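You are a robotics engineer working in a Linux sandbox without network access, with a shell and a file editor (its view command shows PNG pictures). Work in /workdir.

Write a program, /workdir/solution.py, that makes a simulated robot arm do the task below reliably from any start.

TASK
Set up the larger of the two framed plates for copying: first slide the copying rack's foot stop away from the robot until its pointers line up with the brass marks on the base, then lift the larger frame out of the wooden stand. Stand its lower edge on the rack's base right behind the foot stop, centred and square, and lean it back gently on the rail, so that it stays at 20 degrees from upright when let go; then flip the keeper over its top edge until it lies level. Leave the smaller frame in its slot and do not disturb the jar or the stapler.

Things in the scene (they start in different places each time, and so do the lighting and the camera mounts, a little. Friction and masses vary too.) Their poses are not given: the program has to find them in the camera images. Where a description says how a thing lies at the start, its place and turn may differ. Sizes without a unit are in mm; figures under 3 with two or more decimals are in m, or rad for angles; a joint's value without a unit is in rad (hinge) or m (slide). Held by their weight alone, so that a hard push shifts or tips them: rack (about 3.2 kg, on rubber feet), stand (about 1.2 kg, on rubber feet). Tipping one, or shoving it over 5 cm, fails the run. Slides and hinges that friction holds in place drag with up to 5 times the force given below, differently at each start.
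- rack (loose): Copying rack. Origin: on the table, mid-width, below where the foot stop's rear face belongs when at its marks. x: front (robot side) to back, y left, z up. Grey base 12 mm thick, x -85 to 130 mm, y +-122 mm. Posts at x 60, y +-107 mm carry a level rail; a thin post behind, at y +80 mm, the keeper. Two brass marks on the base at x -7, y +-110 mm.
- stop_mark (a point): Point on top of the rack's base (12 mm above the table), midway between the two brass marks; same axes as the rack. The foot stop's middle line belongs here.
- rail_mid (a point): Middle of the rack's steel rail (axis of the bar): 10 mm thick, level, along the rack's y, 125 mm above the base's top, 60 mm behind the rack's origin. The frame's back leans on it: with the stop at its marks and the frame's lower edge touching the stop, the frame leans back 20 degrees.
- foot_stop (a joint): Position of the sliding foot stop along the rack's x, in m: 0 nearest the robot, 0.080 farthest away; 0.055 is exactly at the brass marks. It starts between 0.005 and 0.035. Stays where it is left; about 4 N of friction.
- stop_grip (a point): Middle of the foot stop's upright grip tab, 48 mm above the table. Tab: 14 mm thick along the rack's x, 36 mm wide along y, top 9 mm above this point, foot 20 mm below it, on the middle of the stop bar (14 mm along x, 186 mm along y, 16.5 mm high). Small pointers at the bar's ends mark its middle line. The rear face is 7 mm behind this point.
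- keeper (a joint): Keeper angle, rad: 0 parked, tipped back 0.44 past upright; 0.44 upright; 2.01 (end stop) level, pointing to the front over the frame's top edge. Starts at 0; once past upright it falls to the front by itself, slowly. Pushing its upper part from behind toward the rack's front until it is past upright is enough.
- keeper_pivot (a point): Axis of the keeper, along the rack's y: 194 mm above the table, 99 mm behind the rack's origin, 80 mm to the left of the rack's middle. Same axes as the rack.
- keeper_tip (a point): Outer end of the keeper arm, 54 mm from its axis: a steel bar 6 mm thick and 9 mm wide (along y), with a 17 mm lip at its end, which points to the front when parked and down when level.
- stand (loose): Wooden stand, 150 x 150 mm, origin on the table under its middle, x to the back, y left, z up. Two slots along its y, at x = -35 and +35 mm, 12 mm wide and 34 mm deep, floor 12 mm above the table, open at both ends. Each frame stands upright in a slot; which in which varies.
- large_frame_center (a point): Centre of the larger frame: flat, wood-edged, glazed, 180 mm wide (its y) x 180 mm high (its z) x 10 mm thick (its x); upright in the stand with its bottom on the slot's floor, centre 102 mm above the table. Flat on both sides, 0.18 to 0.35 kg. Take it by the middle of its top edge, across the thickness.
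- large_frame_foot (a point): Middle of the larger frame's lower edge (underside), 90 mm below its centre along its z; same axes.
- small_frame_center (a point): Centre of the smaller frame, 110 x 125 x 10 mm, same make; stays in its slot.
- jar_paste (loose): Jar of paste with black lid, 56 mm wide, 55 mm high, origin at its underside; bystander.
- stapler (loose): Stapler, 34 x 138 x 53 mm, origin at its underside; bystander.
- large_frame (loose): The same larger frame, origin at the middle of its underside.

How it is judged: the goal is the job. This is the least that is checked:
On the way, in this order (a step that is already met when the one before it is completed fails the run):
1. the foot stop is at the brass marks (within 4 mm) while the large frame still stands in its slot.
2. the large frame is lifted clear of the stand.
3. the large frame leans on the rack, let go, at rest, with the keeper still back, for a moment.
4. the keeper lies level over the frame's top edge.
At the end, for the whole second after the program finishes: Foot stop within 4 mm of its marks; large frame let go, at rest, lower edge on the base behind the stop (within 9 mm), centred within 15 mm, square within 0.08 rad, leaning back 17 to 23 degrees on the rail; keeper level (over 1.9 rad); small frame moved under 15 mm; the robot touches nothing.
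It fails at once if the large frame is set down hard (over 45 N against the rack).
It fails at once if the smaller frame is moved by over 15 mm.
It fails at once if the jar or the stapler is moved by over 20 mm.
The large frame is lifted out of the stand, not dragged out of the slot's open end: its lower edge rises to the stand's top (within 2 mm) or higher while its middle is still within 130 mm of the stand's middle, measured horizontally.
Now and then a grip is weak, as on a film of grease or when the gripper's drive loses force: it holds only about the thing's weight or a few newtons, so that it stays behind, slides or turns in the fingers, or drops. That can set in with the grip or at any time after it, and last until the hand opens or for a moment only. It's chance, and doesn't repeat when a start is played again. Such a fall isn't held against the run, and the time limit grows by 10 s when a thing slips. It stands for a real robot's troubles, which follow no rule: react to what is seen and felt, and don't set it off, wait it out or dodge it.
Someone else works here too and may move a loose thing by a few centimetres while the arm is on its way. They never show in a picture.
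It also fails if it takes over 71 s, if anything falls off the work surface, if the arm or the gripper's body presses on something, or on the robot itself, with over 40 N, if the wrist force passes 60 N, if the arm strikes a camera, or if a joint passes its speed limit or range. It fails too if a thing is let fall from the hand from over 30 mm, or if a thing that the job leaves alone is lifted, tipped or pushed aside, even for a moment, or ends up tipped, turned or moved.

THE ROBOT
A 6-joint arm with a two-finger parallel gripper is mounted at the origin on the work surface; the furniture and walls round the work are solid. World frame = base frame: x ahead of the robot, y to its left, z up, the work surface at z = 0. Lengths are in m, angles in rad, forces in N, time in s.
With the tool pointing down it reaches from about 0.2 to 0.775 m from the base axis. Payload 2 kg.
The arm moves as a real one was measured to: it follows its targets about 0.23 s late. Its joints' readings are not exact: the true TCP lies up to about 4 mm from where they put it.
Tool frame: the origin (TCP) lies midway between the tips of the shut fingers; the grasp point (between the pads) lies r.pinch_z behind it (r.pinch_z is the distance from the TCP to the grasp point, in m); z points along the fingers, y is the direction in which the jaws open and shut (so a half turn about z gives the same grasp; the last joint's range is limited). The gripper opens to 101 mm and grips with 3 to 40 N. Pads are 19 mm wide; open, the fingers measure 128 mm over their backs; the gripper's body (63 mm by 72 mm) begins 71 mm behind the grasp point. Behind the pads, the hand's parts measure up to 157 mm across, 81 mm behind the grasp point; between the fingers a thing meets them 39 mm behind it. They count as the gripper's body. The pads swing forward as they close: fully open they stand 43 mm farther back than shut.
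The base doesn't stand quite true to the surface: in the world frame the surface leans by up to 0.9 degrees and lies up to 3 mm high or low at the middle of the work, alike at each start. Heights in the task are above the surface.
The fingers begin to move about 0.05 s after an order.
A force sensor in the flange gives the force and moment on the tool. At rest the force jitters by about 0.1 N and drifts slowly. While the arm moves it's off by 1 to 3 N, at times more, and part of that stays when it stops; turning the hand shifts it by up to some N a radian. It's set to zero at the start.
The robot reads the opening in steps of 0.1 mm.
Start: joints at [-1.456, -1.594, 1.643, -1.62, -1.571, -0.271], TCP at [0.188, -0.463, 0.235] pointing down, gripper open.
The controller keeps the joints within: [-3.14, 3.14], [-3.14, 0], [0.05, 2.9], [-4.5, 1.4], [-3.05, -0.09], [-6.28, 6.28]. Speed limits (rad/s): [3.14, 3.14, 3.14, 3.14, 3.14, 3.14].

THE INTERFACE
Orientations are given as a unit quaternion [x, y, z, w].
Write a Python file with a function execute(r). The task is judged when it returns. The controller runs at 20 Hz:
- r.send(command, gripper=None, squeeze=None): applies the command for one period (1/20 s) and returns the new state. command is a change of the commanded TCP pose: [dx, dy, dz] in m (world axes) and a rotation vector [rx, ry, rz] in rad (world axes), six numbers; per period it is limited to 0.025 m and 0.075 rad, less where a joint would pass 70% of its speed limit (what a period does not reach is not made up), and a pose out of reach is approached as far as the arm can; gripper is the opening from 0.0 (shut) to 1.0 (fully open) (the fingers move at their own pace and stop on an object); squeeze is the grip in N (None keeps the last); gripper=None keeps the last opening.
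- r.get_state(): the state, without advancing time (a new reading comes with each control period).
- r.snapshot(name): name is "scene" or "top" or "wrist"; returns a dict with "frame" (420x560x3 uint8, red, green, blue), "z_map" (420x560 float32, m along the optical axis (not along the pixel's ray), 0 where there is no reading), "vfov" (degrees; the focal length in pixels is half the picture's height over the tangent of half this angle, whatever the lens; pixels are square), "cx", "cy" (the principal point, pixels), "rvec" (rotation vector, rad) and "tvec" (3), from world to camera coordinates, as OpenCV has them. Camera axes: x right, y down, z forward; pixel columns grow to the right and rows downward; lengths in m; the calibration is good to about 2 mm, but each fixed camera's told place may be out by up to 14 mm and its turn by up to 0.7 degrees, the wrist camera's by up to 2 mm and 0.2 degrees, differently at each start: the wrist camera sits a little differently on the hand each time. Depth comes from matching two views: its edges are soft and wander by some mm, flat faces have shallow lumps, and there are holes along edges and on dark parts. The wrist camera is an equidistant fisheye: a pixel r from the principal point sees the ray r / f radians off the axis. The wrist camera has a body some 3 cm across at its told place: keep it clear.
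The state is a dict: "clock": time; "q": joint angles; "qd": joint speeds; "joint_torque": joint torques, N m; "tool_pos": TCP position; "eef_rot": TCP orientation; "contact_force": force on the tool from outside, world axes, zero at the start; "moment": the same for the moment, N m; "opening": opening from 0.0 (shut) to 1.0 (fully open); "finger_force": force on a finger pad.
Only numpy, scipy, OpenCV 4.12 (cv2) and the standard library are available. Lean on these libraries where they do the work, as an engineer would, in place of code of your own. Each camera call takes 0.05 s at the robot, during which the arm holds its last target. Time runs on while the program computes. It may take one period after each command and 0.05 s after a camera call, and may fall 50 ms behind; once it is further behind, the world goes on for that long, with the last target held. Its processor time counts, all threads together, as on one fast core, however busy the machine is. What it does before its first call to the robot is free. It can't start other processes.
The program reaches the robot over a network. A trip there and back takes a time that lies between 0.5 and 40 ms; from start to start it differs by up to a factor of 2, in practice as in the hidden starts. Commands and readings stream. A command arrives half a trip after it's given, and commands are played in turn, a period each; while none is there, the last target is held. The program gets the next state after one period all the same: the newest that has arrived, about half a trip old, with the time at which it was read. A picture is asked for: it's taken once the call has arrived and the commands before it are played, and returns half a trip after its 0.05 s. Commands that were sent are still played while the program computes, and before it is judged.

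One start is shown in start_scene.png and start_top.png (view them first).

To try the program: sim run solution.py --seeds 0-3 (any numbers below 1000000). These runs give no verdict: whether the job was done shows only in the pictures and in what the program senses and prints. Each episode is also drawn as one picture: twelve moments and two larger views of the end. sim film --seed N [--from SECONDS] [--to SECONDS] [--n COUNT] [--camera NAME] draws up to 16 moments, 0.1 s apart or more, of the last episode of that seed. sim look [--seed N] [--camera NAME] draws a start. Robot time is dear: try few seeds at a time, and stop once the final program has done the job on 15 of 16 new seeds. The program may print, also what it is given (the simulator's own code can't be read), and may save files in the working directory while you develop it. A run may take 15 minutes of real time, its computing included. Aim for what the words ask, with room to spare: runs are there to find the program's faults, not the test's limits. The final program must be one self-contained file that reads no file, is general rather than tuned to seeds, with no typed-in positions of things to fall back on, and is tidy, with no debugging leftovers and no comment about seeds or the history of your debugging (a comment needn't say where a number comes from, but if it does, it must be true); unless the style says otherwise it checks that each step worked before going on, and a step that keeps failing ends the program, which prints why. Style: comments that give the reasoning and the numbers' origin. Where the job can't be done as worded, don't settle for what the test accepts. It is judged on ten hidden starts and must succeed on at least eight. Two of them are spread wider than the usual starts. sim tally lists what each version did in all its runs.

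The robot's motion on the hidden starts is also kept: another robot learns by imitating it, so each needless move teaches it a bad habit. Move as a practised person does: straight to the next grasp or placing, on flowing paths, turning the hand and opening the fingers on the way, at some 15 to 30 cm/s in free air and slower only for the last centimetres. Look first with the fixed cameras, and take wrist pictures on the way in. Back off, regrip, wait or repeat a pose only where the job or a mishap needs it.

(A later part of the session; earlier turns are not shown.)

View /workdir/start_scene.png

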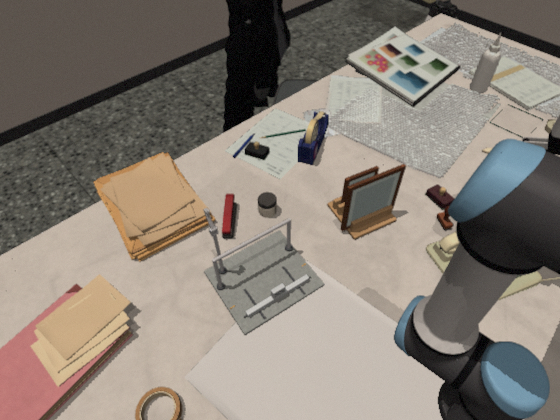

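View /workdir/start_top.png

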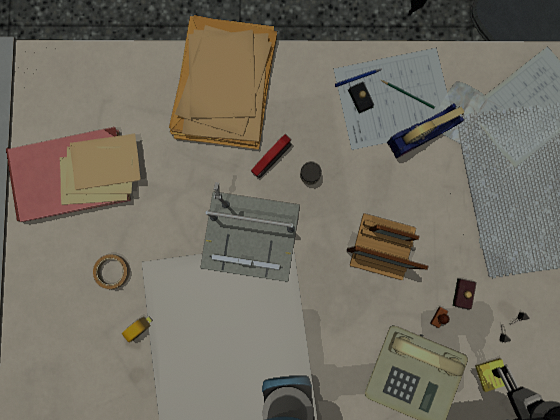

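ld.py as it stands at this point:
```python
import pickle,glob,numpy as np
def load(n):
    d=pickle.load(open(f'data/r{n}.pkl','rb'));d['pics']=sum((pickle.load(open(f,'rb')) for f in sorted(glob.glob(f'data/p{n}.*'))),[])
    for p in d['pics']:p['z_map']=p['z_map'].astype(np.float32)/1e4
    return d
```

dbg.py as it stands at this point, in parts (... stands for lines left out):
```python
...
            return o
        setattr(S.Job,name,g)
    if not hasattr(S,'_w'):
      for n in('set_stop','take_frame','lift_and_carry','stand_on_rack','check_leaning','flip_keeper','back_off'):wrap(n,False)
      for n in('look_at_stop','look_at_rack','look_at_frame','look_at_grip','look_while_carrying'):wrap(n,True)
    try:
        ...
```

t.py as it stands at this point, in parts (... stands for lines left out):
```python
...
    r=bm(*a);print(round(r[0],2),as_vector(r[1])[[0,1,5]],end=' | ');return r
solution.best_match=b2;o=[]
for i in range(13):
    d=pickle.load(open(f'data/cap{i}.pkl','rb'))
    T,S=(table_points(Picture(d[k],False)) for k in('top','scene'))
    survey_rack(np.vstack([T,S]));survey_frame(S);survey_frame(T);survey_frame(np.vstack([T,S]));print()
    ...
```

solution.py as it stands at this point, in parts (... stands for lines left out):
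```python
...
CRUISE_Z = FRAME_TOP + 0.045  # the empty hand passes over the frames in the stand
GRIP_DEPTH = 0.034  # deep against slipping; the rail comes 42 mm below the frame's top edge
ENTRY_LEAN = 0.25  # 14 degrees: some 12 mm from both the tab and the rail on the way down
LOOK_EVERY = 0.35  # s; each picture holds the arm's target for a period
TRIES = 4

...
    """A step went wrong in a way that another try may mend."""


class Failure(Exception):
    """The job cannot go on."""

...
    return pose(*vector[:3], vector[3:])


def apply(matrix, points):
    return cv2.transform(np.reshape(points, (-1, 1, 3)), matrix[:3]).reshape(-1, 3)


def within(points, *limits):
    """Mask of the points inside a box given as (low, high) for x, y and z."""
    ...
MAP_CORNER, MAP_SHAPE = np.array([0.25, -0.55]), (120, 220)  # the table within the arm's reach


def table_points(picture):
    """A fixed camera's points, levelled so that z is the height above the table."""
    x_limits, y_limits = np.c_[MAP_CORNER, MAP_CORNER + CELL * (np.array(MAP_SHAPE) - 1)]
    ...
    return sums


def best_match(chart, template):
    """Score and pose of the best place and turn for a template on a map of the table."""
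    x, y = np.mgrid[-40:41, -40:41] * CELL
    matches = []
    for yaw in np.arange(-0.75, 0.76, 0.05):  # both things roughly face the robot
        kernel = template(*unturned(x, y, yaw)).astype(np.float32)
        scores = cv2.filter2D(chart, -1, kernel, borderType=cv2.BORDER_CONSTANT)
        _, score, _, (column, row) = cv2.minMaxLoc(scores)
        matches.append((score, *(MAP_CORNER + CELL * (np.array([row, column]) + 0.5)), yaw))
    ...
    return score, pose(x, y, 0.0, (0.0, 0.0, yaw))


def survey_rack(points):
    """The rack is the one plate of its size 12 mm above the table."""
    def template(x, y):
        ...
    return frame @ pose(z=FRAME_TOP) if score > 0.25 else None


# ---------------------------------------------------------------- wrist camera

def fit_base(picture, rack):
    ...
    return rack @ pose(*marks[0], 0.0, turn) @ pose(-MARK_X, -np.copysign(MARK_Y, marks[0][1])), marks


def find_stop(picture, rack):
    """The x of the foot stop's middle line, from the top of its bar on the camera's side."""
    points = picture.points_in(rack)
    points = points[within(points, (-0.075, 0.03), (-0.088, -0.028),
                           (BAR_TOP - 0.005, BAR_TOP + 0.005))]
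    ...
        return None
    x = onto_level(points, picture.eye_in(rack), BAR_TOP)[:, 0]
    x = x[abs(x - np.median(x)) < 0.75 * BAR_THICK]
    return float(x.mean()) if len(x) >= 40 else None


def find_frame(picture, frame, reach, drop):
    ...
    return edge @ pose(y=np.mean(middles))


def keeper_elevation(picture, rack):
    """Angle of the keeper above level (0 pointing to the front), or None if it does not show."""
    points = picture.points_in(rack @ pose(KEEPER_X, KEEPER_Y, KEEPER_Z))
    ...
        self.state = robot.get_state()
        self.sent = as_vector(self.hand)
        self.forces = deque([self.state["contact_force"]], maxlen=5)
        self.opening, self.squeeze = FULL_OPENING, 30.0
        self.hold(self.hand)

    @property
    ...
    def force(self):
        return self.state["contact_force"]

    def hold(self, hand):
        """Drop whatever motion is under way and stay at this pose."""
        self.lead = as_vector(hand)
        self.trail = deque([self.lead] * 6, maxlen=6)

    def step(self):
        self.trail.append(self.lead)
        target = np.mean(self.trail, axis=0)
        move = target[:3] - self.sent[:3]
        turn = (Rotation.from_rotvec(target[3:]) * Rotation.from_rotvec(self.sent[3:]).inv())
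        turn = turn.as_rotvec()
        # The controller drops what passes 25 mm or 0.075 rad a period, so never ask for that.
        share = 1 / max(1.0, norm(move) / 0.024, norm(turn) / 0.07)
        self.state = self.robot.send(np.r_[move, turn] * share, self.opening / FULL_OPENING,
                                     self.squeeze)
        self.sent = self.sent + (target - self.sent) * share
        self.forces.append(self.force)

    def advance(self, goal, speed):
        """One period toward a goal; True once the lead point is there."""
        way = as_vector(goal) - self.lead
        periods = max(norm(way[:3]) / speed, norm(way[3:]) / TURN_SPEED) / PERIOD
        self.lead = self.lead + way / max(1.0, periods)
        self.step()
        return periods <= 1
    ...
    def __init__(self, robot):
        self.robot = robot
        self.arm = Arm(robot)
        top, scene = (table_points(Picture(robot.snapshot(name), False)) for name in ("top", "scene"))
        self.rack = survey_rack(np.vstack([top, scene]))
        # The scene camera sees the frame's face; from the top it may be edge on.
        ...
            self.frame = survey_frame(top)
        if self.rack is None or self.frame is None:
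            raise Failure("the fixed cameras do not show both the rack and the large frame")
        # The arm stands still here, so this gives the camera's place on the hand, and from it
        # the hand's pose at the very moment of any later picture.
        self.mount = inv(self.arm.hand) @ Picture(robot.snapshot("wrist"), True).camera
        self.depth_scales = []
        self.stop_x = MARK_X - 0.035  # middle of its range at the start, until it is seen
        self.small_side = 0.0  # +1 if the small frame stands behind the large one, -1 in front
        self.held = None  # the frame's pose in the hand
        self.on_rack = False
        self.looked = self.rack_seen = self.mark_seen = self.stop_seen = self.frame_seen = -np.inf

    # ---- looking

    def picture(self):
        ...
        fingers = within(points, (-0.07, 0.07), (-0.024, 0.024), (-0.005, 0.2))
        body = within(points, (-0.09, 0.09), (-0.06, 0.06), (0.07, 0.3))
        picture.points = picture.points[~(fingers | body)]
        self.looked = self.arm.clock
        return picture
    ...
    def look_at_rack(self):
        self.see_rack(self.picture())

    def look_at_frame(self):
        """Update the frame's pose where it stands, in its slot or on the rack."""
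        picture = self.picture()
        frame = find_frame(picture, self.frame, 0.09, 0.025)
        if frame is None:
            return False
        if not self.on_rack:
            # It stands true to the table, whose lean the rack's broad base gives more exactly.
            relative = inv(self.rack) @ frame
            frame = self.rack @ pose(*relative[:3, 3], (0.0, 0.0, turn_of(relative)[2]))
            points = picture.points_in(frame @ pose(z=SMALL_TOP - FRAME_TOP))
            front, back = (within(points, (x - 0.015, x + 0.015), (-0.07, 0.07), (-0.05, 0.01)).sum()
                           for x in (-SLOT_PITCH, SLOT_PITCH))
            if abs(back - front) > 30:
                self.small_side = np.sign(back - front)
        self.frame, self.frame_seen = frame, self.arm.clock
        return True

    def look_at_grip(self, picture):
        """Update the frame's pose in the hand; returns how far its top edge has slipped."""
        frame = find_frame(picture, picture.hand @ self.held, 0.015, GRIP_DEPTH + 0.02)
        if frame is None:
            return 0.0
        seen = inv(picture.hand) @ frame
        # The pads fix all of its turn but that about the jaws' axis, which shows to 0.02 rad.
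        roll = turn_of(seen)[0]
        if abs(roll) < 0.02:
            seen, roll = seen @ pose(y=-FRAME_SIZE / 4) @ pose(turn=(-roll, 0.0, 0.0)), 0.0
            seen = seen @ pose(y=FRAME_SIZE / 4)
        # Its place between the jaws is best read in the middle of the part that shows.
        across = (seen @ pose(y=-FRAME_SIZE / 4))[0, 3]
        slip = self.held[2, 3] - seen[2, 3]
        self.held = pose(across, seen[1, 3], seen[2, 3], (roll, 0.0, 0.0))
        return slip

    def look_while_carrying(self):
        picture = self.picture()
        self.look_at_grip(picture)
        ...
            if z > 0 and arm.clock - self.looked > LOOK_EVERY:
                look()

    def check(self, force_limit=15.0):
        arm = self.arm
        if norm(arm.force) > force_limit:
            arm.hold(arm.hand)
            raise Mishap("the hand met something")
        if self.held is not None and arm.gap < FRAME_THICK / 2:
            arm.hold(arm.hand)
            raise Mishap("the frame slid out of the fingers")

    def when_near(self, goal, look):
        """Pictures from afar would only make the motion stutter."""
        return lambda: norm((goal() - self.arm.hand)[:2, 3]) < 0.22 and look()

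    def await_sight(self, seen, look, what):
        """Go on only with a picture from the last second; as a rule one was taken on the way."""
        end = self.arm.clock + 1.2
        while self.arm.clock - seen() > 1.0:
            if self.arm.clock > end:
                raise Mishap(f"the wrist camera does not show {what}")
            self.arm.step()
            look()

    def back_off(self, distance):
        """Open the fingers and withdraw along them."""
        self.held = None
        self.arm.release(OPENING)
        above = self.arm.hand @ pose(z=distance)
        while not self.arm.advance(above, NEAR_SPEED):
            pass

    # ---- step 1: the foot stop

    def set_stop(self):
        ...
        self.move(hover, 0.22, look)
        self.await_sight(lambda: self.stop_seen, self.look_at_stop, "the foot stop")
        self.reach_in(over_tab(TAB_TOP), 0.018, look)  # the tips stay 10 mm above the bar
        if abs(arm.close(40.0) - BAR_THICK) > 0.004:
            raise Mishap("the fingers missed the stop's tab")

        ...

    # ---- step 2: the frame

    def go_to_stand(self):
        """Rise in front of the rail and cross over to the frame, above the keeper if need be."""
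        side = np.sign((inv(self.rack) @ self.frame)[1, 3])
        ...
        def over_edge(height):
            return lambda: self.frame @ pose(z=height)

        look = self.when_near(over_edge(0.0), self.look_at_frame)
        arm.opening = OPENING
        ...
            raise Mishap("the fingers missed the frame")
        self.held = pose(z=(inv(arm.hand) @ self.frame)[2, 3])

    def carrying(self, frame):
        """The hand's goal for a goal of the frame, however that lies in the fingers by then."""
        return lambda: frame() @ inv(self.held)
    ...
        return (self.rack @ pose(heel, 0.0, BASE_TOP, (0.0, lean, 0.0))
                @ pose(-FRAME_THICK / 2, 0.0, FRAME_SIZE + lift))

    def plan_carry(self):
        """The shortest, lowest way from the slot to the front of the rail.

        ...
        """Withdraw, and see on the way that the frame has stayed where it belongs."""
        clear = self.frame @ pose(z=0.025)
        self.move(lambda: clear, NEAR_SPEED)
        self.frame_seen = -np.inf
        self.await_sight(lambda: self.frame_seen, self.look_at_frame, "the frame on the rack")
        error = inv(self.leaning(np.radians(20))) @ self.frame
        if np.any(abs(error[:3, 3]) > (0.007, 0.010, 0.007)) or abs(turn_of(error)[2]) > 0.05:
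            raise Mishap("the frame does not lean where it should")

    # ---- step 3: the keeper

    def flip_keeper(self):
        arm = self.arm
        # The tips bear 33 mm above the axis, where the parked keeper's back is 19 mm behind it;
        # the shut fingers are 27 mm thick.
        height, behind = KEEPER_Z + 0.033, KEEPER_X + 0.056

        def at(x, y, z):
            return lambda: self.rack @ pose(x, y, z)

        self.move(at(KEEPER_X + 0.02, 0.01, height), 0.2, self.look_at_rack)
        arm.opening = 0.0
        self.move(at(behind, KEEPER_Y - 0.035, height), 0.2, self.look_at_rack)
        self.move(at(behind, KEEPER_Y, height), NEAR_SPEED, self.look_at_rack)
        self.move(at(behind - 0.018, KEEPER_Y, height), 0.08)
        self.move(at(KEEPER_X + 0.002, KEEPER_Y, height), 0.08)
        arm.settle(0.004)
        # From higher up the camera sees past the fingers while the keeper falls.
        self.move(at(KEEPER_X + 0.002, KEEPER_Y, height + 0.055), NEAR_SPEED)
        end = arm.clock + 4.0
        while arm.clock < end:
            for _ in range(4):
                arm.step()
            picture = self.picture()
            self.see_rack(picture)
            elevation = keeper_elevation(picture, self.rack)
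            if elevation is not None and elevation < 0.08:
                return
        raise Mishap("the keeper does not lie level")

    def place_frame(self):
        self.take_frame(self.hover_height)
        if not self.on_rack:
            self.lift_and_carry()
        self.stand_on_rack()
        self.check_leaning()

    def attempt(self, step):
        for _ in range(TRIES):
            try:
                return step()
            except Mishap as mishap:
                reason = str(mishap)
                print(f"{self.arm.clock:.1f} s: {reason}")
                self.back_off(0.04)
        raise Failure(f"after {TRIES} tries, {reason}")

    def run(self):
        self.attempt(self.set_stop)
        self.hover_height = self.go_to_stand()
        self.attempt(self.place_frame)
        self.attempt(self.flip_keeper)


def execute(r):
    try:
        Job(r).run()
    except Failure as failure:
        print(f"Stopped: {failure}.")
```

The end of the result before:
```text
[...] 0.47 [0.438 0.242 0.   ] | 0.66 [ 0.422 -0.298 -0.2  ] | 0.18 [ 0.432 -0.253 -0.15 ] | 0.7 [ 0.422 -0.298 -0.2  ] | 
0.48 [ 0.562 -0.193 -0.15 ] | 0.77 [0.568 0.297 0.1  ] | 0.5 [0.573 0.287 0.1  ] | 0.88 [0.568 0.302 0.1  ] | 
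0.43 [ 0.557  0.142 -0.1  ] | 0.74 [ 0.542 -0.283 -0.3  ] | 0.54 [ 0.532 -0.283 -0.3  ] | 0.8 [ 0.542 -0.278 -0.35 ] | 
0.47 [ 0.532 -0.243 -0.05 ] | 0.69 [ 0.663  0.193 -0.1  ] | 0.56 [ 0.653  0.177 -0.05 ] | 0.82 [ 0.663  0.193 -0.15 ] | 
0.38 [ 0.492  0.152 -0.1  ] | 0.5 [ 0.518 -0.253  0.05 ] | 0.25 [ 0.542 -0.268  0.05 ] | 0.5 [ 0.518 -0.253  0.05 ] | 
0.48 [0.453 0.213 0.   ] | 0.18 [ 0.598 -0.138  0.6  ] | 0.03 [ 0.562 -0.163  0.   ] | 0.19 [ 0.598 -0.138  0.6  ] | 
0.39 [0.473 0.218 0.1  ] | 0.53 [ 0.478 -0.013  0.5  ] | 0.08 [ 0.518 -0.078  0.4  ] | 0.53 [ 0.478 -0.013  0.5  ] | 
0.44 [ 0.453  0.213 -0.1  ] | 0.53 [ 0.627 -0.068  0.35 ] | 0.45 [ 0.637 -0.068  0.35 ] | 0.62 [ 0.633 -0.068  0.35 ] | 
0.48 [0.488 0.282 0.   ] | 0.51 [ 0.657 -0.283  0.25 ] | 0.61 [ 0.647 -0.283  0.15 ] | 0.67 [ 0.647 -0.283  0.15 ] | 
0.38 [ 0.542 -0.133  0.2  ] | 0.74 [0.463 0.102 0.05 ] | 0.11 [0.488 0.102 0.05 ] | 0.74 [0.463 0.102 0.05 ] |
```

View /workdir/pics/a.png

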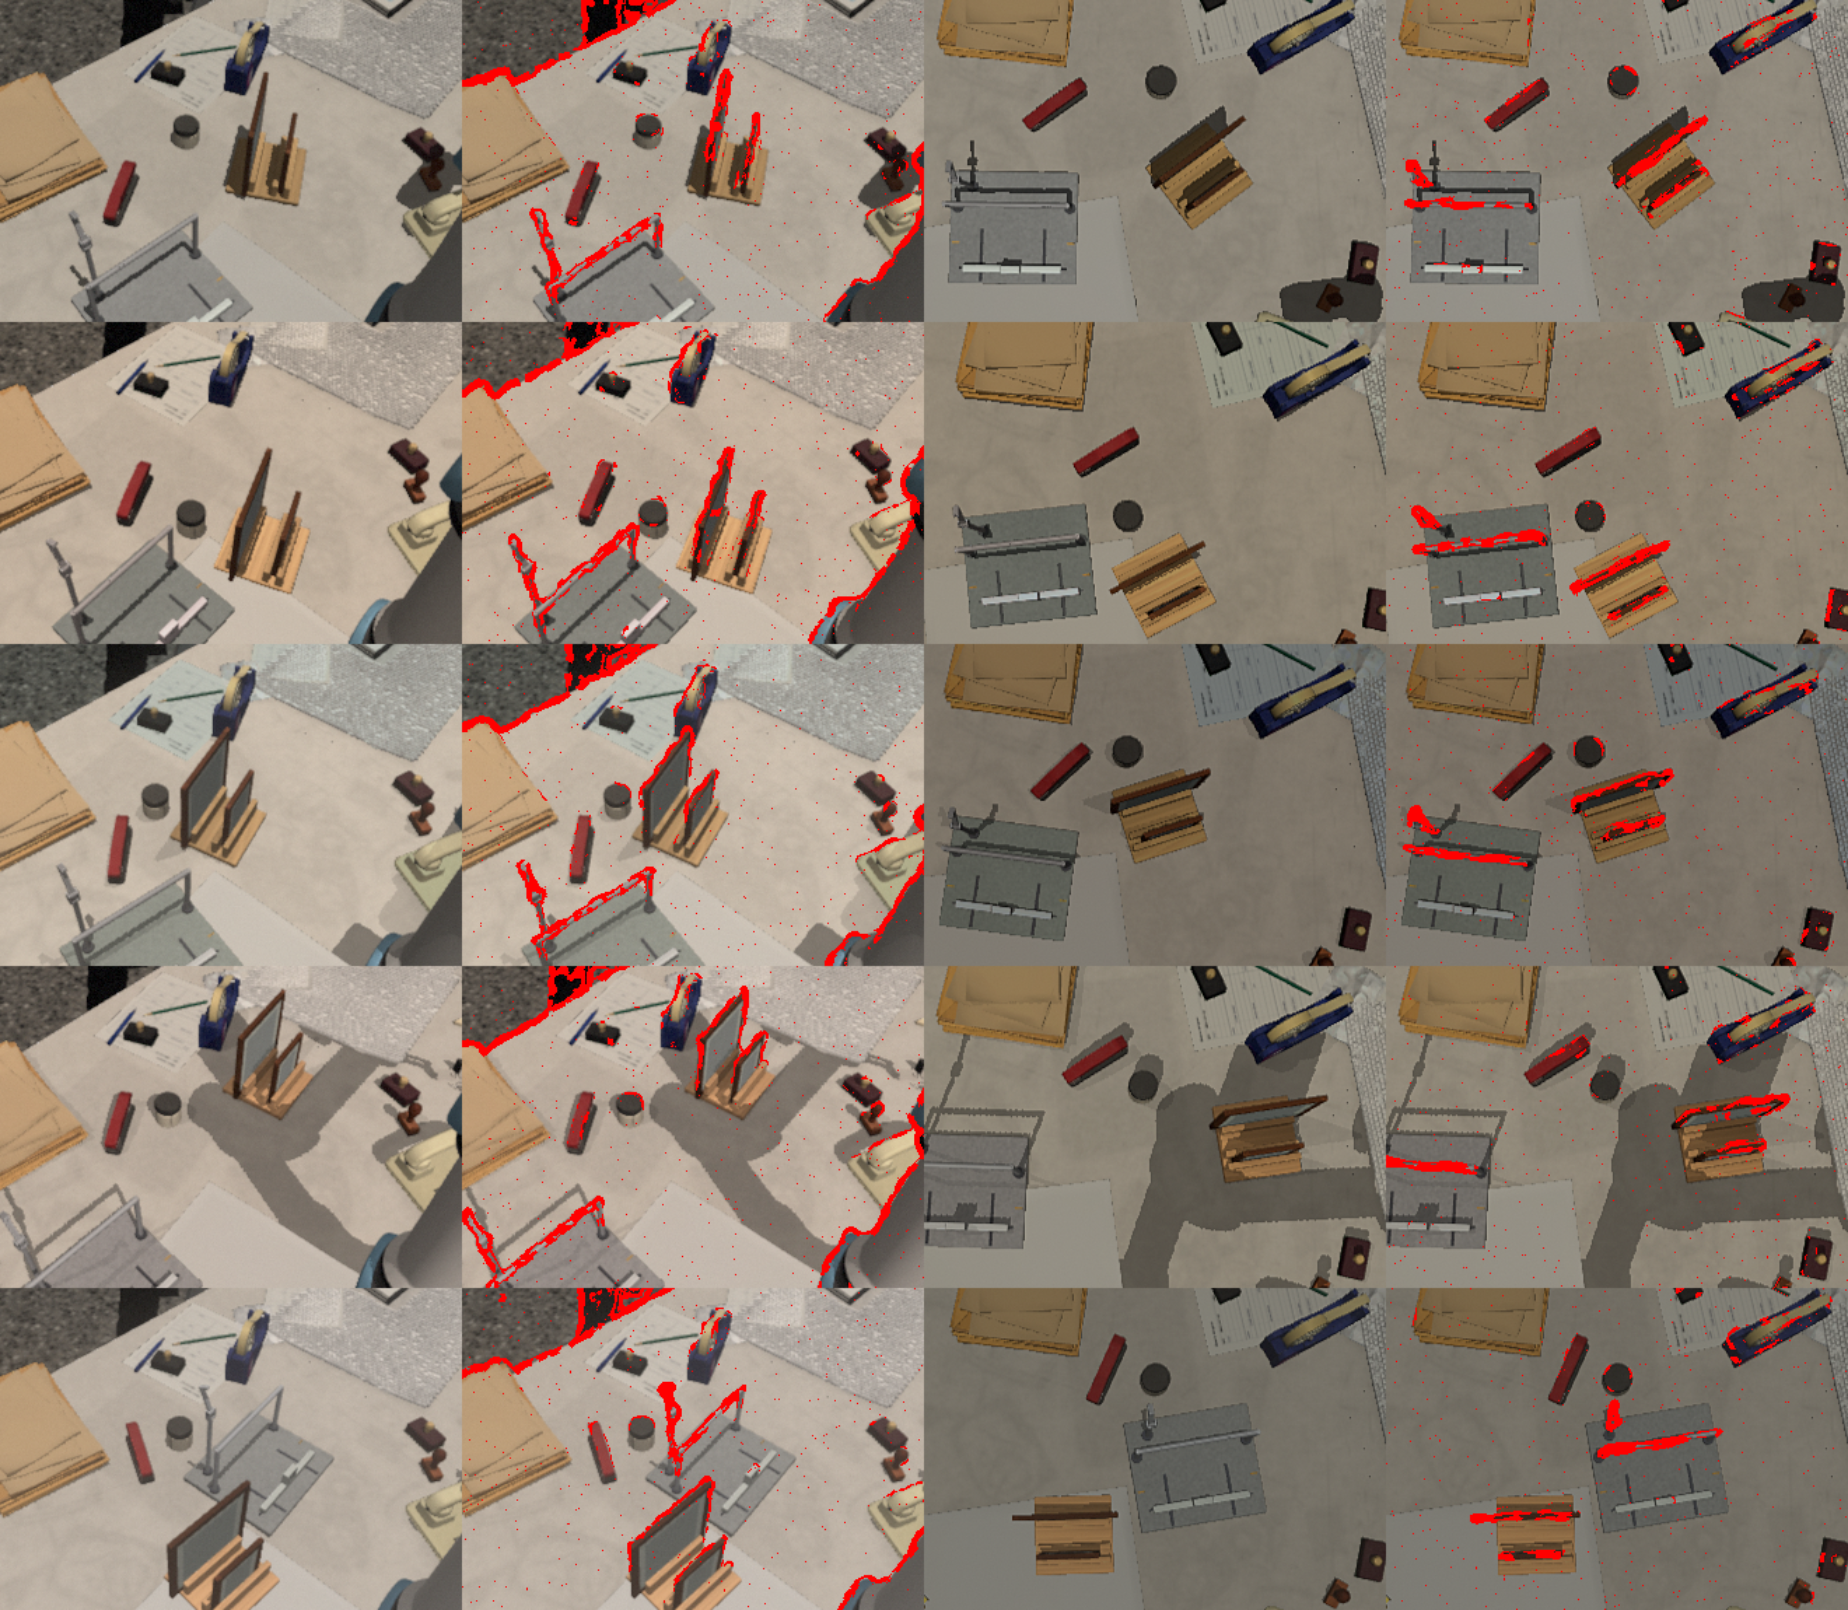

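```bash
cd /workdir; python3 - <<'E'
s=open('solution.py').read()
def rep(a,b):
    global s
    assert s.count(a)==1,(s.count(a),a)
    s=s.replace(a,b)
def cut(a,b,new):
    global s
    i=s.index(a);j=s.index(b,i) if b else len(s)
    s=s[:i]+new+s[j:]
cut('def table_points','def best_match','''def on_map(points):
    return within(points, *np.c_[MAP_CORNER, MAP_CORNER + CELL * (np.array(MAP_SHAPE) - 1)])


def find_table(picture):
    """The table's pose as a fixed camera sees it, which takes out most of that camera's error."""
    points = picture.points_in(np.eye(4))
    table = fit_plane(points[on_map(points)], (0.02, 0.01, 0.006, 0.005, 0.004))
    if table is None:
        raise Failure("a fixed camera does not show the table")
    return table


def chart(points, values=1.0):
    """The points' values summed into a map of the table."""
    sums, inside = np.zeros(MAP_SHAPE, np.float32), on_map(points)
    cells = ((points[inside, :2] - MAP_CORNER) / CELL).astype(int)
    np.add.at(sums, tuple(cells.T), np.broadcast_to(values, len(points))[inside])
    return sums


''')
rep("def best_match(chart, template):","def best_match(table_map, template):")
rep("cv2.filter2D(chart,","cv2.filter2D(table_map,")
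rep("np.arange(-0.75, 0.76, 0.05)","np.arange(-0.96, 0.97, 0.06)")
cut('def survey_rack','# ---------------------------------------------------------------- wrist camera','''def survey(top, scene):
    """Rough poses of the rack and the large frame from the two fixed cameras."""
    def plate(x, y):
        distance = outside_base(x, y)
        inside, border = distance < 0, (distance > 0) & (distance < 0.025)
        return inside / inside.sum() - border / border.sum()

    def edge(x, y):
        line = np.exp(-(x / CELL) ** 2) * (abs(y) < FRAME_SIZE / 2)
        return line / line.sum()

    table = find_table(top)
    from_top, from_side = top.points_in(table), scene.points_in(find_table(scene))

    # The rack is the one plate of its size 12 mm above the table.
    points = np.vstack([from_top, from_side])
    likeness = np.exp(-((points[:, 2] - BASE_TOP) / 0.006) ** 2)
    total, count = (cv2.blur(chart(points, values), (3, 3)) for values in (likeness, 1.0))
    score, rack = best_match(total / (count + 0.01), plate)
    if score < 0.15:
        raise Failure("the fixed cameras do not show the rack")

    # The frame is the longest high edge apart from the rail. Seen edge on it has no depth, so
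    # the top camera's holes count as well, placed where their rays pass the frame's top.
    rows, columns = np.nonzero(top.depth == 0)
    holes = apply(inv(table) @ top.camera, top.rays(columns, rows))
    raised = onto_level(np.vstack([holes, from_top[from_top[:, 2] > 0.11]]),
                        top.eye_in(table), FRAME_TOP)
    face = from_side[(from_side[:, 2] > SMALL_TOP + 0.013) & (from_side[:, 2] < FRAME_TOP + 0.01)]
    evidence = 0.0
    for points in (raised, face):
        x, y, _ = apply(inv(rack), points).T
        evidence = evidence + np.minimum(chart(points[outside_base(x, y) > 0]), 1)
    score, frame = best_match(evidence, edge)
    if score < 0.4:
        raise Failure("the fixed cameras do not show the large frame")
    return rack, frame @ pose(z=FRAME_TOP)


''')
rep('''def apply(matrix, points):
    return cv2.transform(np.reshape(points, (-1, 1, 3)), matrix[:3]).reshape(-1, 3)
''','''def apply(matrix, points):
    points = np.reshape(points, (-1, 1, 3))
    return (cv2.transform(points, matrix[:3]) if len(points) else points).reshape(-1, 3)
''')
rep('''def find_stop(picture, rack):
    """The x of the foot stop's middle line, from the top of its bar on the camera's side."""
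''','''def find_stop(picture, rack, frame_behind=False):
    """The x of the foot stop's middle line, from the top of its bar on the camera's side."""
''')
rep('''    return float(x.mean()) if len(x) >= 40 else None
''','''    if len(x) < 40:
        return None
    # Soft depth runs the bar's rear edge into a frame behind it; then go by the front edge.
    return float(np.percentile(x, 8) + 0.42 * BAR_THICK if frame_behind else x.mean())
''')
rep('''def keeper_elevation''','''def with_lean(picture, frame):
    """The frame's pose turned about its top edge to fit its face, if enough of that shows."""
    points = picture.points_in(frame)
    points = points[within(points, (-0.12, 0.12), (-0.08, 0.08), (-0.12, 0.0))]
    radius = np.hypot(points[:, 0], points[:, 2])
    points, radius = points[radius > 0.025], radius[radius > 0.025]
    # The face that shows lies half the thickness toward the camera.
    eye = picture.eye_in(frame)
    leans = np.arctan2(-points[:, 0], -points[:, 2])
    leans -= np.sign(leans - np.arctan2(eye[0], eye[2])) * FRAME_THICK / 2 / radius
    counts, bounds = np.histogram(leans, np.arange(-0.8, 0.81, 0.04))
    if counts.max() < 60:
        return frame
    lean = np.median(leans[abs(leans - bounds[counts.argmax()] - 0.02) < 0.06])
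    return frame @ pose(turn=(0.0, lean, 0.0))


def keeper_elevation''')
cut('    def hold(self, hand)','    def step(self)','''    def hold(self, hand):
        """Drop whatever motion is under way and stay at this pose."""
        self.lead = as_vector(hand)
        self.trail = deque([self.lead] * 6, maxlen=6)

    def brake(self):
        """Come to rest where the last command ends."""
        self.hold(as_pose(self.sent))
        self.settle(0.003)

    def pause(self, seconds):
        for _ in range(round(seconds / PERIOD)):
            self.step()

''')
rep('''        self.forces.append(self.force)
''','''        self.forces.append(self.force)
        # It also drops what is out of reach. That shows as an offset that stays with nothing
        # pushing, and counting on from the true pose makes it up.
        self.idle = self.idle + PERIOD if norm(move) < 1e-5 else 0.0
        if self.idle > 0.5 and self.lag() > 0.003 and norm(self.force) < 8.0:
            self.sent, self.idle = as_vector(self.hand), 0.0
''')
rep("        self.opening, self.squeeze = FULL_OPENING, 30.0\n","        self.opening, self.squeeze = FULL_OPENING, FRAME_SQUEEZE\n        self.idle = 0.0  # how long the command has been at rest\n")
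rep("LOOK_EVERY = ","FRAME_SQUEEZE, FULL_SQUEEZE = 22.0, 40.0  # N; the frame weighs 3.5 N at most\nLOOK_EVERY = ")
cut('        top, scene = (table_points','        # The arm stands still here','''        self.rack, self.frame = survey(Picture(robot.snapshot("top"), False),
                                       Picture(robot.snapshot("scene"), False))
''')
cut("        self.small_side = 0.0","        self.looked = self","""        self.slot = self.frame  # where the large frame stood in the stand
        self.small_side = 0.0  # +1 if the small frame stands behind the large one, -1 in front
        self.held = None  # the frame's pose in the hand
        self.weak = False  # whether this grip has given way
        self.in_stand = True
""")
cut('    def look_at_frame','    def look_at_grip','''    def look_at_frame(self):
        """Update the pose of the frame where it stands; returns the picture if it showed."""
        picture = self.picture()
        frame = find_frame(picture, self.frame, 0.09, 0.025)
        if frame is None:
            return None
        if self.in_stand:
            # It stands true to the table, whose lean the rack's broad base gives more exactly.
            relative = inv(self.rack) @ frame
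            frame = self.slot = self.rack @ pose(*relative[:3, 3], (0.0, 0.0, turn_of(relative)[2]))
            points = picture.points_in(frame @ pose(z=SMALL_TOP - FRAME_TOP))
            front, back = (within(points, (x - 0.015, x + 0.015), (-0.07, 0.07), (-0.05, 0.01)).sum()
                           for x in (-SLOT_PITCH, SLOT_PITCH))
            if abs(back - front) > 30:
                self.small_side = np.sign(back - front)
        self.frame, self.frame_seen = frame, self.arm.clock
        return picture

''')
cut('    def look_at_grip','    def look_while_carrying','''    def look_at_grip(self, picture):
        """Update the frame's pose in the hand, and note if it has slipped."""
        frame = find_frame(picture, picture.hand @ self.held, 0.015, GRIP_DEPTH + 0.02)
        if frame is None:
            return
        # The pads fix its turn except about the jaws' axis, and that shows only to 0.02 rad.
        seen = inv(picture.hand) @ frame
        roll = turn_of(seen)[0]
        turn = pose(turn=(roll if abs(roll) > 0.02 else 0.0, 0.0, 0.0))
        # The place is surest in the middle of the half that the camera sees.
        half = pose(y=-FRAME_SIZE / 4)
        held = pose(*(seen @ half)[:3, 3]) @ turn @ inv(half)
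        self.weak |= bool(self.held[2, 3] - held[2, 3] > 0.003)
        self.held = held

''')
cut('    def check(self','    def when_near','''    def check(self, force_limit=15.0):
        """Feel for a collision, and for the grip on the frame."""
        arm = self.arm
        if norm(arm.force) > force_limit:
            arm.hold(arm.hand)
            raise Mishap("the hand met something")
        if self.held is None:
            return
        if arm.gap < FRAME_THICK / 2:
            arm.brake()
            raise Mishap("the frame slid out of the fingers")
        self.weak |= bool(arm.state["finger_force"] < 0.6 * FRAME_SQUEEZE)
        if self.weak:
            arm.squeeze = FULL_SQUEEZE

    def lower_until_contact(self, goal, speed):
        """Lower the frame until it stands on something, or the hand is at the goal."""
        arm = self.arm
        free = np.median(arm.forces, axis=0)[2]  # the sensor's zero wanders, so take it afresh
        end = arm.clock + 4.0
        while arm.force[2] - free < 4.0 and arm.clock < end:
            self.check()
            if arm.advance(goal, speed) and arm.lag() < 0.001:
                break
        arm.hold(arm.hand)

''')
cut('    def back_off','    # ---- step 1','''    def back_off(self):
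        """Open the empty fingers and withdraw along them."""
        self.arm.release(OPENING)
        above = as_pose(self.arm.lead) @ pose(z=0.045)
        while not self.arm.advance(above, NEAR_SPEED):
            pass

''')
rep("arm.close(40.0)","arm.close(FULL_SQUEEZE)")
cut('    def go_to_stand','    def carrying','''    def look_for_frame(self):
        return self.when_near(lambda: self.frame, self.look_at_frame)()

    def go_to_stand(self):
        """Rise in front of the rail and cross over to the frame, above the keeper if need be."""
        side = np.sign((inv(self.rack) @ self.frame)[1, 3])
        risen, hover = self.rack @ pose(-0.025, 0.06 * side, CRUISE_Z - 0.01), pose(z=0.055)
        keeper = apply(self.rack, np.array([KEEPER_X + 0.012, KEEPER_Y, 0.0]))
        if distance_to_segments(keeper, risen[:3, 3], self.frame[:3, 3]) < 0.08:
            risen, hover = risen @ pose(z=0.055), pose(z=0.09)
        self.move(lambda: risen, FREE_SPEED)
        self.arm.opening = OPENING
        self.move(lambda: self.frame @ hover, FREE_SPEED, self.look_for_frame)

    def take_frame(self):
        """Grip the frame by the middle of its top edge, in the stand or wherever it has landed."""
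        arm = self.arm
        self.await_sight(lambda: self.frame_seen, self.look_at_frame, "the large frame")
        # If it leans on the rail, the rear finger has to stop short of that.
        x, y, z = (inv(self.frame) @ self.rack @ pose(RAIL_X, 0.0, RAIL_Z))[:3, 3]
        on_rail = abs(x) < 0.04 and abs(y) < POST_Y + 0.02
        depth = min(GRIP_DEPTH, -z - RAIL_RADIUS - 0.006) if on_rail else GRIP_DEPTH
        if depth < 0.012:
            raise Failure("too little of the frame stands clear of the rail to grip it")
        self.reach_in(lambda: self.frame, depth, self.look_for_frame)
        if abs(arm.close(FRAME_SQUEEZE) - FRAME_THICK) > 0.004:
            raise Mishap("the fingers missed the frame")
        self.held, self.weak = pose(z=(inv(arm.hand) @ self.frame)[2, 3]), False

''')
cut('    def plan_carry','    # ---- step 3','''    def plan_carry(self, start):
        """The shortest, lowest way to the front of the rail: a via point and the end.

        All three are poses of the frame relative to the rack.
        """
        spread = np.linspace(-1, 1, 13)[:, None]
        small = [[side * SLOT_PITCH, 0, 0] + spread * [0, SMALL_WIDTH / 2 + 0.015, 0]
                 for side in (-1, 1) if side != -self.small_side]
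        # Points, height and berth; the rack gets a wide one, since someone may shift it.
        obstacles = [
            (apply(inv(self.rack) @ self.slot, small), SMALL_TOP, 0.035),
            ([RAIL_X, 0, 0] + spread * [0, POST_Y + 0.008, 0], RAIL_Z + RAIL_RADIUS, 0.05),
            ([KEEPER_X + 0.01, KEEPER_Y, 0] + spread * [0.02, 0, 0], KEEPER_Z + KEEPER_LENGTH, 0.04),
        ]
        # x, y and turn. At the end the brass marks just show in front of the frame.
        first, last = np.r_[start[:2, 3], turn_of(start)[2]], np.array([0.003, 0.0, 0.0])
        options = []
        for shares in [(0.5, 0.5, 0.5), (0.0, 0.5, 0.5), (1.0, 0.5, 0.5), (1.0, 0.25, 0.5),
                       (1.0, 0.0, 1.0)]:
            via = first + (last - first) * shares
            path = np.vstack([np.linspace(first, via, 12), np.linspace(via, last, 12)])
            half = FRAME_SIZE / 2 * np.c_[-np.sin(path[:, 2]), np.cos(path[:, 2])]
            ends = path[:, :2] - half, path[:, :2] + half
            height = TAB_TOP  # the tab is also higher than the stand, the jar and the stapler
            for points, top, berth in obstacles:
                at_start = distance_to_segments(points, ends[0][0], ends[1][0])
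                if distance_to_segments(points, *ends) < min(berth, at_start - 0.002):
                    height = max(height, top)
            length = norm((via - first)[:2]) + norm((last - via)[:2])
            options.append((length + 2 * height, height, tuple(via)))
        _, height, via = min(options)
        top = height + 0.028 + FRAME_SIZE
        return [pose(x, y, top, (0.0, 0.0, yaw)) for x, y, yaw in (via, last)]

    def lift(self):
        """Raise the frame past the slot's walls and the tab, making sure that it comes along."""
        arm, start = self.arm, self.frame
        # Straight up; a leaning frame also goes back a little, so as to rub neither tab nor rail.
        way = 0.07 * (start[:3, 2] + 2 * self.rack[:3, 2]) / 3
        goal = pose(*way) @ as_pose(arm.lead)
        while not arm.advance(goal, NEAR_SPEED) and not self.weak:
            self.check(25.0)
        if not self.weak:
            self.look_at_grip(self.picture())
        if self.weak:
            # It is still over its place: put it back, and take a fresh grip there.
            arm.brake()
            self.look_at_grip(self.picture())
            self.lower_until_contact(start @ inv(self.held), 0.04)
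            self.frame, self.held = arm.hand @ self.held, None
            arm.release(0.022)
            raise Slip("the grip gave way as the frame was lifted")
        self.in_stand = False
        return pose(*way) @ start

    def carry(self, lifted):
        """Bring the frame from over the stand to in front of the rail."""
        lifted = inv(self.rack) @ lifted
        if abs(lifted[1, 3]) < 0.04:
            return  # it was taken up on the rack
        via, end = self.plan_carry(lifted)
        risen = self.rack @ pose(z=max(end[2, 3] - lifted[2, 3], 0.0)) @ lifted
        self.move(self.carrying(lambda: risen), 0.22)
        self.move(self.carrying(lambda: self.rack @ via), FREE_SPEED, self.look_while_carrying)
        self.move(self.carrying(lambda: self.rack @ end), 0.22, self.look_while_carrying)

    def stand_on_rack(self):
        arm, look = self.arm, self.look_while_carrying
        self.await_sight(lambda: self.rack_seen, look, "the rack")
        # Down along its own plane, which brings the lower edge in behind the stop last.
        self.move(self.carrying(lambda: self.leaning(ENTRY_LEAN, 0.062)), NEAR_SPEED, look)
        self.move(self.carrying(lambda: self.leaning(ENTRY_LEAN, 0.020)), 0.1, look)
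        self.await_sight(lambda: self.mark_seen, look, "a brass mark")
        self.move(self.carrying(lambda: pose(z=0.004) @ self.leaning(ENTRY_LEAN)), 0.05, look)
        arm.settle(0.006)
        # The arm runs on after contact; at 12 mm/s that stays near 10 N, against the 45 allowed.
        self.lower_until_contact(pose(z=-0.007) @ self.leaning(ENTRY_LEAN) @ inv(self.held), 0.012)
        standing = arm.hand
        self.look_at_grip(self.picture())
        heel = standing @ self.held @ pose(FRAME_THICK / 2, 0.0, -FRAME_SIZE)
        if abs((inv(self.rack) @ heel)[2, 3] - BASE_TOP) > 0.006:
            raise Mishap("the frame does not stand on the base")

        # Turn about the heel until the back is half a millimetre from the rail.
        x, _, z = (inv(heel) @ self.rack @ pose(RAIL_X, 0.0, RAIL_Z))[:3, 3]
        more = np.arctan2(x, z) - (RAIL_RADIUS + 0.0005) / np.hypot(x, z)
        for share in (0.5, 1.0):
            self.move(lambda: heel @ pose(turn=(0.0, share * more, 0.0)) @ inv(heel) @ standing,
                      0.04, force_limit=30.0)
        arm.settle(0.001)
        self.frame, self.held = arm.hand @ self.held, None
        arm.release(0.030)

    def check_leaning(self):
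        """Withdraw, and see on the way that frame and stop have stayed where they belong."""
        clear = self.frame @ pose(z=0.025)
        self.move(lambda: clear, NEAR_SPEED)
        picture = self.look_at_frame()
        if picture is None:
            raise Mishap("the frame is not where it was let go")
        if self.see_rack(picture):
            stop_x = find_stop(picture, self.rack, frame_behind=True)
            if stop_x is not None and abs(stop_x - MARK_X) > 0.004:
                raise Failure("the foot stop was knocked off its marks")
        # The top edge goes 3 mm back for each degree of lean.
        error = inv(self.leaning(np.radians(20))) @ self.frame
        if np.any(abs(error[:3, 3]) > (0.007, 0.010, 0.007)) or abs(turn_of(error)[2]) > 0.05:
            raise Mishap("the frame does not lean where it should")

    def place_frame(self):
        if self.held is None:
            self.take_frame()
        self.carry(self.lift())
        self.stand_on_rack()
        self.check_leaning()

    def recover_frame(self):
        """After a mishap, find out where the frame is, so that placing can start over."""
        arm = self.arm
        if self.held is not None and arm.gap > FRAME_THICK / 2:
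            arm.pause(0.3)
            self.look_at_grip(self.picture())
            self.frame, self.weak = arm.hand @ self.held, False
            return
        self.held = None
        if self.in_stand:
            self.frame = self.slot
            if (inv(self.frame) @ arm.hand)[2, 3] < 0.01:
                self.back_off()
            arm.opening = OPENING
        else:
            self.back_off()
            arm.pause(0.6)  # a frame that fell has come to rest by then
            self.find_fallen_frame()
        self.frame_seen = -np.inf

    def find_fallen_frame(self):
        """Look under the hand for a top edge that stands higher than rail and small frame."""
        hand = inv(self.rack) @ self.arm.hand
        expected = self.rack @ pose(*hand[:2, 3], FRAME_TOP, (0.0, 0.0, turn_of(hand)[2]))
        picture = self.picture()
        self.see_rack(picture)
        frame = find_frame(picture, expected, 0.12, FRAME_TOP - RAIL_Z - 0.012)
        if frame is None:
            raise Failure("the frame fell over, and lying down it is too wide for the jaws")
        self.frame = with_lean(picture, frame)

''')
cut('    def flip_keeper',None,'''    def flip_keeper(self):
        arm = self.arm
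        # The tips bear 33 mm above the axis. The parked keeper's top is 26 mm behind the axis
        # and the shut fingers are 27 mm thick, which leaves 16 mm to get round behind it.
        height, behind = KEEPER_Z + 0.033, KEEPER_X + 0.056
        # Beyond the reach of a hand that points down, point it outward; it is 0.33 m long.
        beyond = norm((self.rack @ pose(behind, KEEPER_Y))[:2, 3]) - 0.775
        tilt = (0.0, -np.clip(beyond / 0.33, 0.0, 0.25), 0.0)

        def at(x, y, z):
            return lambda: self.rack @ pose(x, y, z, tilt)

        self.move(at(KEEPER_X + 0.02, 0.01, height), 0.2, self.look_at_rack)
        arm.opening = 0.0
        self.move(at(behind, KEEPER_Y - 0.035, height), 0.2, self.look_at_rack)
        self.move(at(behind, KEEPER_Y, height), NEAR_SPEED, self.look_at_rack)
        # With the tips' middle over the axis the keeper is some 20 degrees past upright.
        self.move(at(KEEPER_X, KEEPER_Y, height), 0.08)
        arm.settle(0.008)
        # From higher up the camera sees past the fingers while the keeper falls.
        self.move(at(KEEPER_X, KEEPER_Y, height + 0.055), NEAR_SPEED)
        end = arm.clock + 4.0
        while arm.clock < end:
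            arm.pause(0.25)
            picture = self.picture()
            self.see_rack(picture)
            elevation = keeper_elevation(picture, self.rack)
            if elevation is not None and elevation < 0.06:
                return
        raise Mishap("the keeper does not lie level")

    # ---- all together

    def attempt(self, step, recover):
        for tries in range(1, TRIES + 1):
            try:
                return step()
            except Mishap as mishap:
                if tries == TRIES:
                    raise Failure(f"after {TRIES} tries, {mishap}") from mishap
                print(f"{self.arm.clock:.1f} s: {mishap}; trying again.")
                if not isinstance(mishap, Slip):
                    recover()

    def run(self):
        self.attempt(self.set_stop, self.back_off)
        self.attempt(self.go_to_stand, self.back_off)
        self.attempt(self.place_frame, self.recover_frame)
        self.attempt(self.flip_keeper, lambda: None)  # its way in is clear from wherever it stops


def execute(r):
    try:
        Job(r).run()
    except Failure as failure:
        print(f"Stopped: {failure}.")
''')
rep('''class Failure(Exception):''','''class Slip(Mishap):
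    """The frame has been put back and stands between the open fingers, ready for a fresh grip."""


class Failure(Exception):''')
rep('''            arm.release(0.022)
''','''            self.frame_seen = -np.inf
            arm.release(0.022)
''')
open('solution.py','w').write(s)
d=open('dbg.py').read().replace("'lift_and_carry'","'lift','carry','recover_frame','go_to_stand'");open('dbg.py','w').write(d)
E
cat > t.py <<'E'
from solution import *
import pickle,solution,time
np.set_printoptions(precision=3,suppress=True,linewidth=170)
bm=best_match
def b2(m,t):
    r=bm(m,t);print(round(r[0],2),as_vector(r[1])[[0,1,5]],end=' ')
    m=m.copy();i,j=((r[1][:2,3]-MAP_CORNER)/CELL).astype(int);X,Y=np.mgrid[:120,:220];x,y=unturned((X-i)*CELL,(Y-j)*CELL,turn_of(r[1])[2])
    m[(abs(x)<(.035 if t.__name__=='edge' else .14))&(abs(y)<.13)]=0;r2=bm(m,t);print('2nd',round(r2[0],2),as_vector(r2[1])[[0,1]],end=' | ');return r
solution.best_match=b2
for i in range(13):
    d=pickle.load(open(f'data/cap{i}.pkl','rb'));survey(Picture(d['top'],False),Picture(d['scene'],False));print()
from ld import load
import glob
for f in glob.glob('data/r*.pkl'):
    n=f[6:-4];d=load(n);i=[int(e.split()[1][1:]) for e in d['ev'] if 'look_at_frame' in e][-1];o=[]
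    survey(Picture(d['pics'][0],False),Picture(d['pics'][1],False))
    for p in d['pics'][i:i+5]:
        P=Picture(p,True,d['scale']);r,m=find_rack(P,d['rack'])
        s=find_stop(P,r,True)
        h=P.camera@inv(d['mount']);q=P.points_in(h);P.points=P.points[~(within(q,(-0.07, 0.07), (-0.024, 0.024), (-0.005, 0.2))|within(q,(-0.09, 0.09), (-0.06, 0.06), (0.07, 0.3)))]
        fr=find_frame(P,r@pose(.05,0,.192),.12,.043)
        o.append(f"{s and round(s*1000,1)}/{None if fr is None else round(turn_of(inv(r)@with_lean(P,fr))[1],2)}")
    print(round(d['stop']*1000,1),*o)
E
python3 t.py
```

```text
0.44 [ 0.583 -0.163 -0.12 ] 2nd 0.16 [ 0.723 -0.428] | 1.16 [0.627 0.203 0.06 ] 2nd 0.62 [0.562 0.203] | 
0.43 [0.497 0.102 0.18 ] 2nd 0.2 [ 0.728 -0.518] | 0.99 [ 0.422 -0.153 -0.18 ] 2nd 0.59 [ 0.362 -0.098] | 
0.45 [ 0.552 -0.233 -0.18 ] 2nd 0.16 [ 0.732 -0.438] | 1.13 [ 0.542  0.232 -0.12 ] 2nd 0.67 [0.613 0.208] | 
0.48 [0.438 0.242 0.   ] 2nd 0.17 [ 0.728 -0.438] | 1.62 [ 0.422 -0.298 -0.18 ] 2nd 0.56 [ 0.492 -0.278] | 
0.48 [ 0.562 -0.193 -0.18 ] 2nd 0.17 [ 0.732 -0.488] | 1.72 [0.568 0.302 0.06 ] 2nd 0.61 [0.497 0.262] | 
0.43 [ 0.557  0.137 -0.06 ] 2nd 0.22 [ 0.732 -0.438] | 1.37 [ 0.542 -0.278 -0.36 ] 2nd 0.58 [ 0.593 -0.283] | 
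0.47 [ 0.532 -0.243 -0.06 ] 2nd 0.16 [ 0.723 -0.458] | 1.39 [ 0.663  0.193 -0.12 ] 2nd 0.56 [0.588 0.198] | 
0.38 [ 0.492  0.152 -0.06 ] 2nd 0.16 [ 0.713 -0.518] | 1.03 [ 0.542 -0.273  0.06 ] 2nd 0.57 [ 0.607 -0.223] | 
0.48 [0.453 0.213 0.   ] 2nd 0.2 [ 0.732 -0.433] | 1.09 [ 0.603 -0.138  0.66 ] 2nd 0.56 [ 0.528 -0.143] | 
0.39 [0.473 0.218 0.12 ] 2nd 0.21 [ 0.718 -0.528] | 1.23 [ 0.497 -0.042  0.48 ] 2nd 0.54 [ 0.818 -0.312] | 
0.44 [ 0.453  0.213 -0.12 ] 2nd 0.2 [ 0.728 -0.488] | 1.35 [ 0.633 -0.073  0.3  ] 2nd 0.61 [ 0.568 -0.068] | 
0.48 [0.488 0.282 0.   ] 2nd 0.2 [ 0.713 -0.443] | 1.27 [ 0.653 -0.278  0.18 ] 2nd 0.57 [ 0.807 -0.333] | 
0.38 [ 0.542 -0.133  0.24 ] 2nd 0.17 [ 0.753 -0.448] | 1.03 [0.483 0.127 0.06 ] 2nd 0.55 [0.417 0.142] | 
0.41 [ 0.538  0.132 -0.06 ] 2nd 0.18 [ 0.732 -0.463] | 0.97 [ 0.512 -0.183  0.36 ] 2nd 0.58 [ 0.573 -0.153] | -7.1 -6.4/0.32 -5.2/None -4.7/0.31 -4.8/0.32 -4.9/None
0.44 [ 0.528  0.157 -0.12 ] 2nd 0.19 [ 0.723 -0.468] | 1.54 [ 0.512 -0.143  0.06 ] 2nd 0.54 [ 0.578 -0.133] | -7.1 -4.2/0.32 -3.8/0.32 -5.5/0.31 -5.0/0.17 -4.9/None
0.44 [ 0.518 -0.268 -0.18 ] 2nd 0.22 [ 0.723 -0.428] | 1.47 [ 0.497  0.132 -0.54 ] 2nd 0.5 [0.432 0.167] | -7.0 -5.5/0.32 -6.0/None -6.7/0.31 -6.1/0.32 -4.1/None
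0.38 [ 0.538  0.208 -0.12 ] 2nd 0.21 [ 0.703 -0.528] | 0.99 [ 0.518 -0.098  0.   ] 2nd 0.5 [ 0.583 -0.068] | -7.6 -5.9/0.32 -4.9/0.31 -5.8/0.31 -5.1/0.32 -5.9/None
0.42 [0.573 0.127 0.18 ] 2nd 0.19 [ 0.738 -0.443] | 1.65 [ 0.542 -0.248 -0.24 ] 2nd 0.61 [ 0.607 -0.248] | -7.3 -5.9/0.31 -5.3/0.31 -4.7/0.31 -5.3/0.31 -4.9/None
0.43 [ 0.453 -0.203 -0.18 ] 2nd 0.18 [ 0.742 -0.463] | 1.72 [ 0.473  0.068 -0.54 ] 2nd 0.56 [0.427 0.112] | -7.1 -5.5/0.32 -6.3/0.33 -7.4/0.31 -4.5/None -3.5/None
0.41 [ 0.492  0.203 -0.18 ] 2nd 0.22 [ 0.718 -0.478] | 1.22 [ 0.508 -0.073  0.12 ] 2nd 0.57 [ 0.443 -0.047] | -7.5 -6.4/0.32 -6.2/None -6.3/0.31 -5.7/0.32 -6.1/None
0.45 [ 0.552 -0.258 -0.12 ] 2nd 0.21 [0.402 0.107] | 1.56 [0.453 0.137 0.36 ] 2nd 0.57 [ 0.802 -0.293] | -7.4 -4.8/0.32 -6.3/None -5.0/0.31 -5.9/0.16 -5.2/None
0.46 [ 0.458 -0.223  0.12 ] 2nd 0.17 [ 0.732 -0.448] | 1.41 [ 0.432  0.102 -0.36 ] 2nd 0.45 [ 0.792 -0.293] | -6.8 -6.1/0.32 -5.4/0.32 -5.7/0.32 -4.8/0.32 -4.4/None
0.45 [ 0.453 -0.163 -0.06 ] 2nd 0.19 [ 0.728 -0.458] | 0.99 [0.407 0.287 0.36 ] 2nd 0.57 [0.468 0.328] | -7.3 -6.5/0.32 -4.4/0.32 -5.3/0.31 -6.8/None -5.5/None
0.39 [ 0.508  0.117 -0.12 ] 2nd 0.2 [ 0.728 -0.438] | 0.99 [ 0.617 -0.128  0.24 ] 2nd 0.44 [ 0.547 -0.123] | -6.7 -4.1/0.32 -5.4/0.31 -7.2/0.31 -4.5/None -5.7/None
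0.41 [0.443 0.247 0.12 ] 2nd 0.19 [ 0.708 -0.528] | 0.99 [ 0.468 -0.208  0.12 ] 2nd 0.49 [ 0.402 -0.208] | -6.5 -5.5/0.31 -5.3/0.31 -5.4/0.31 -4.1/0.31 -4.1/None
```

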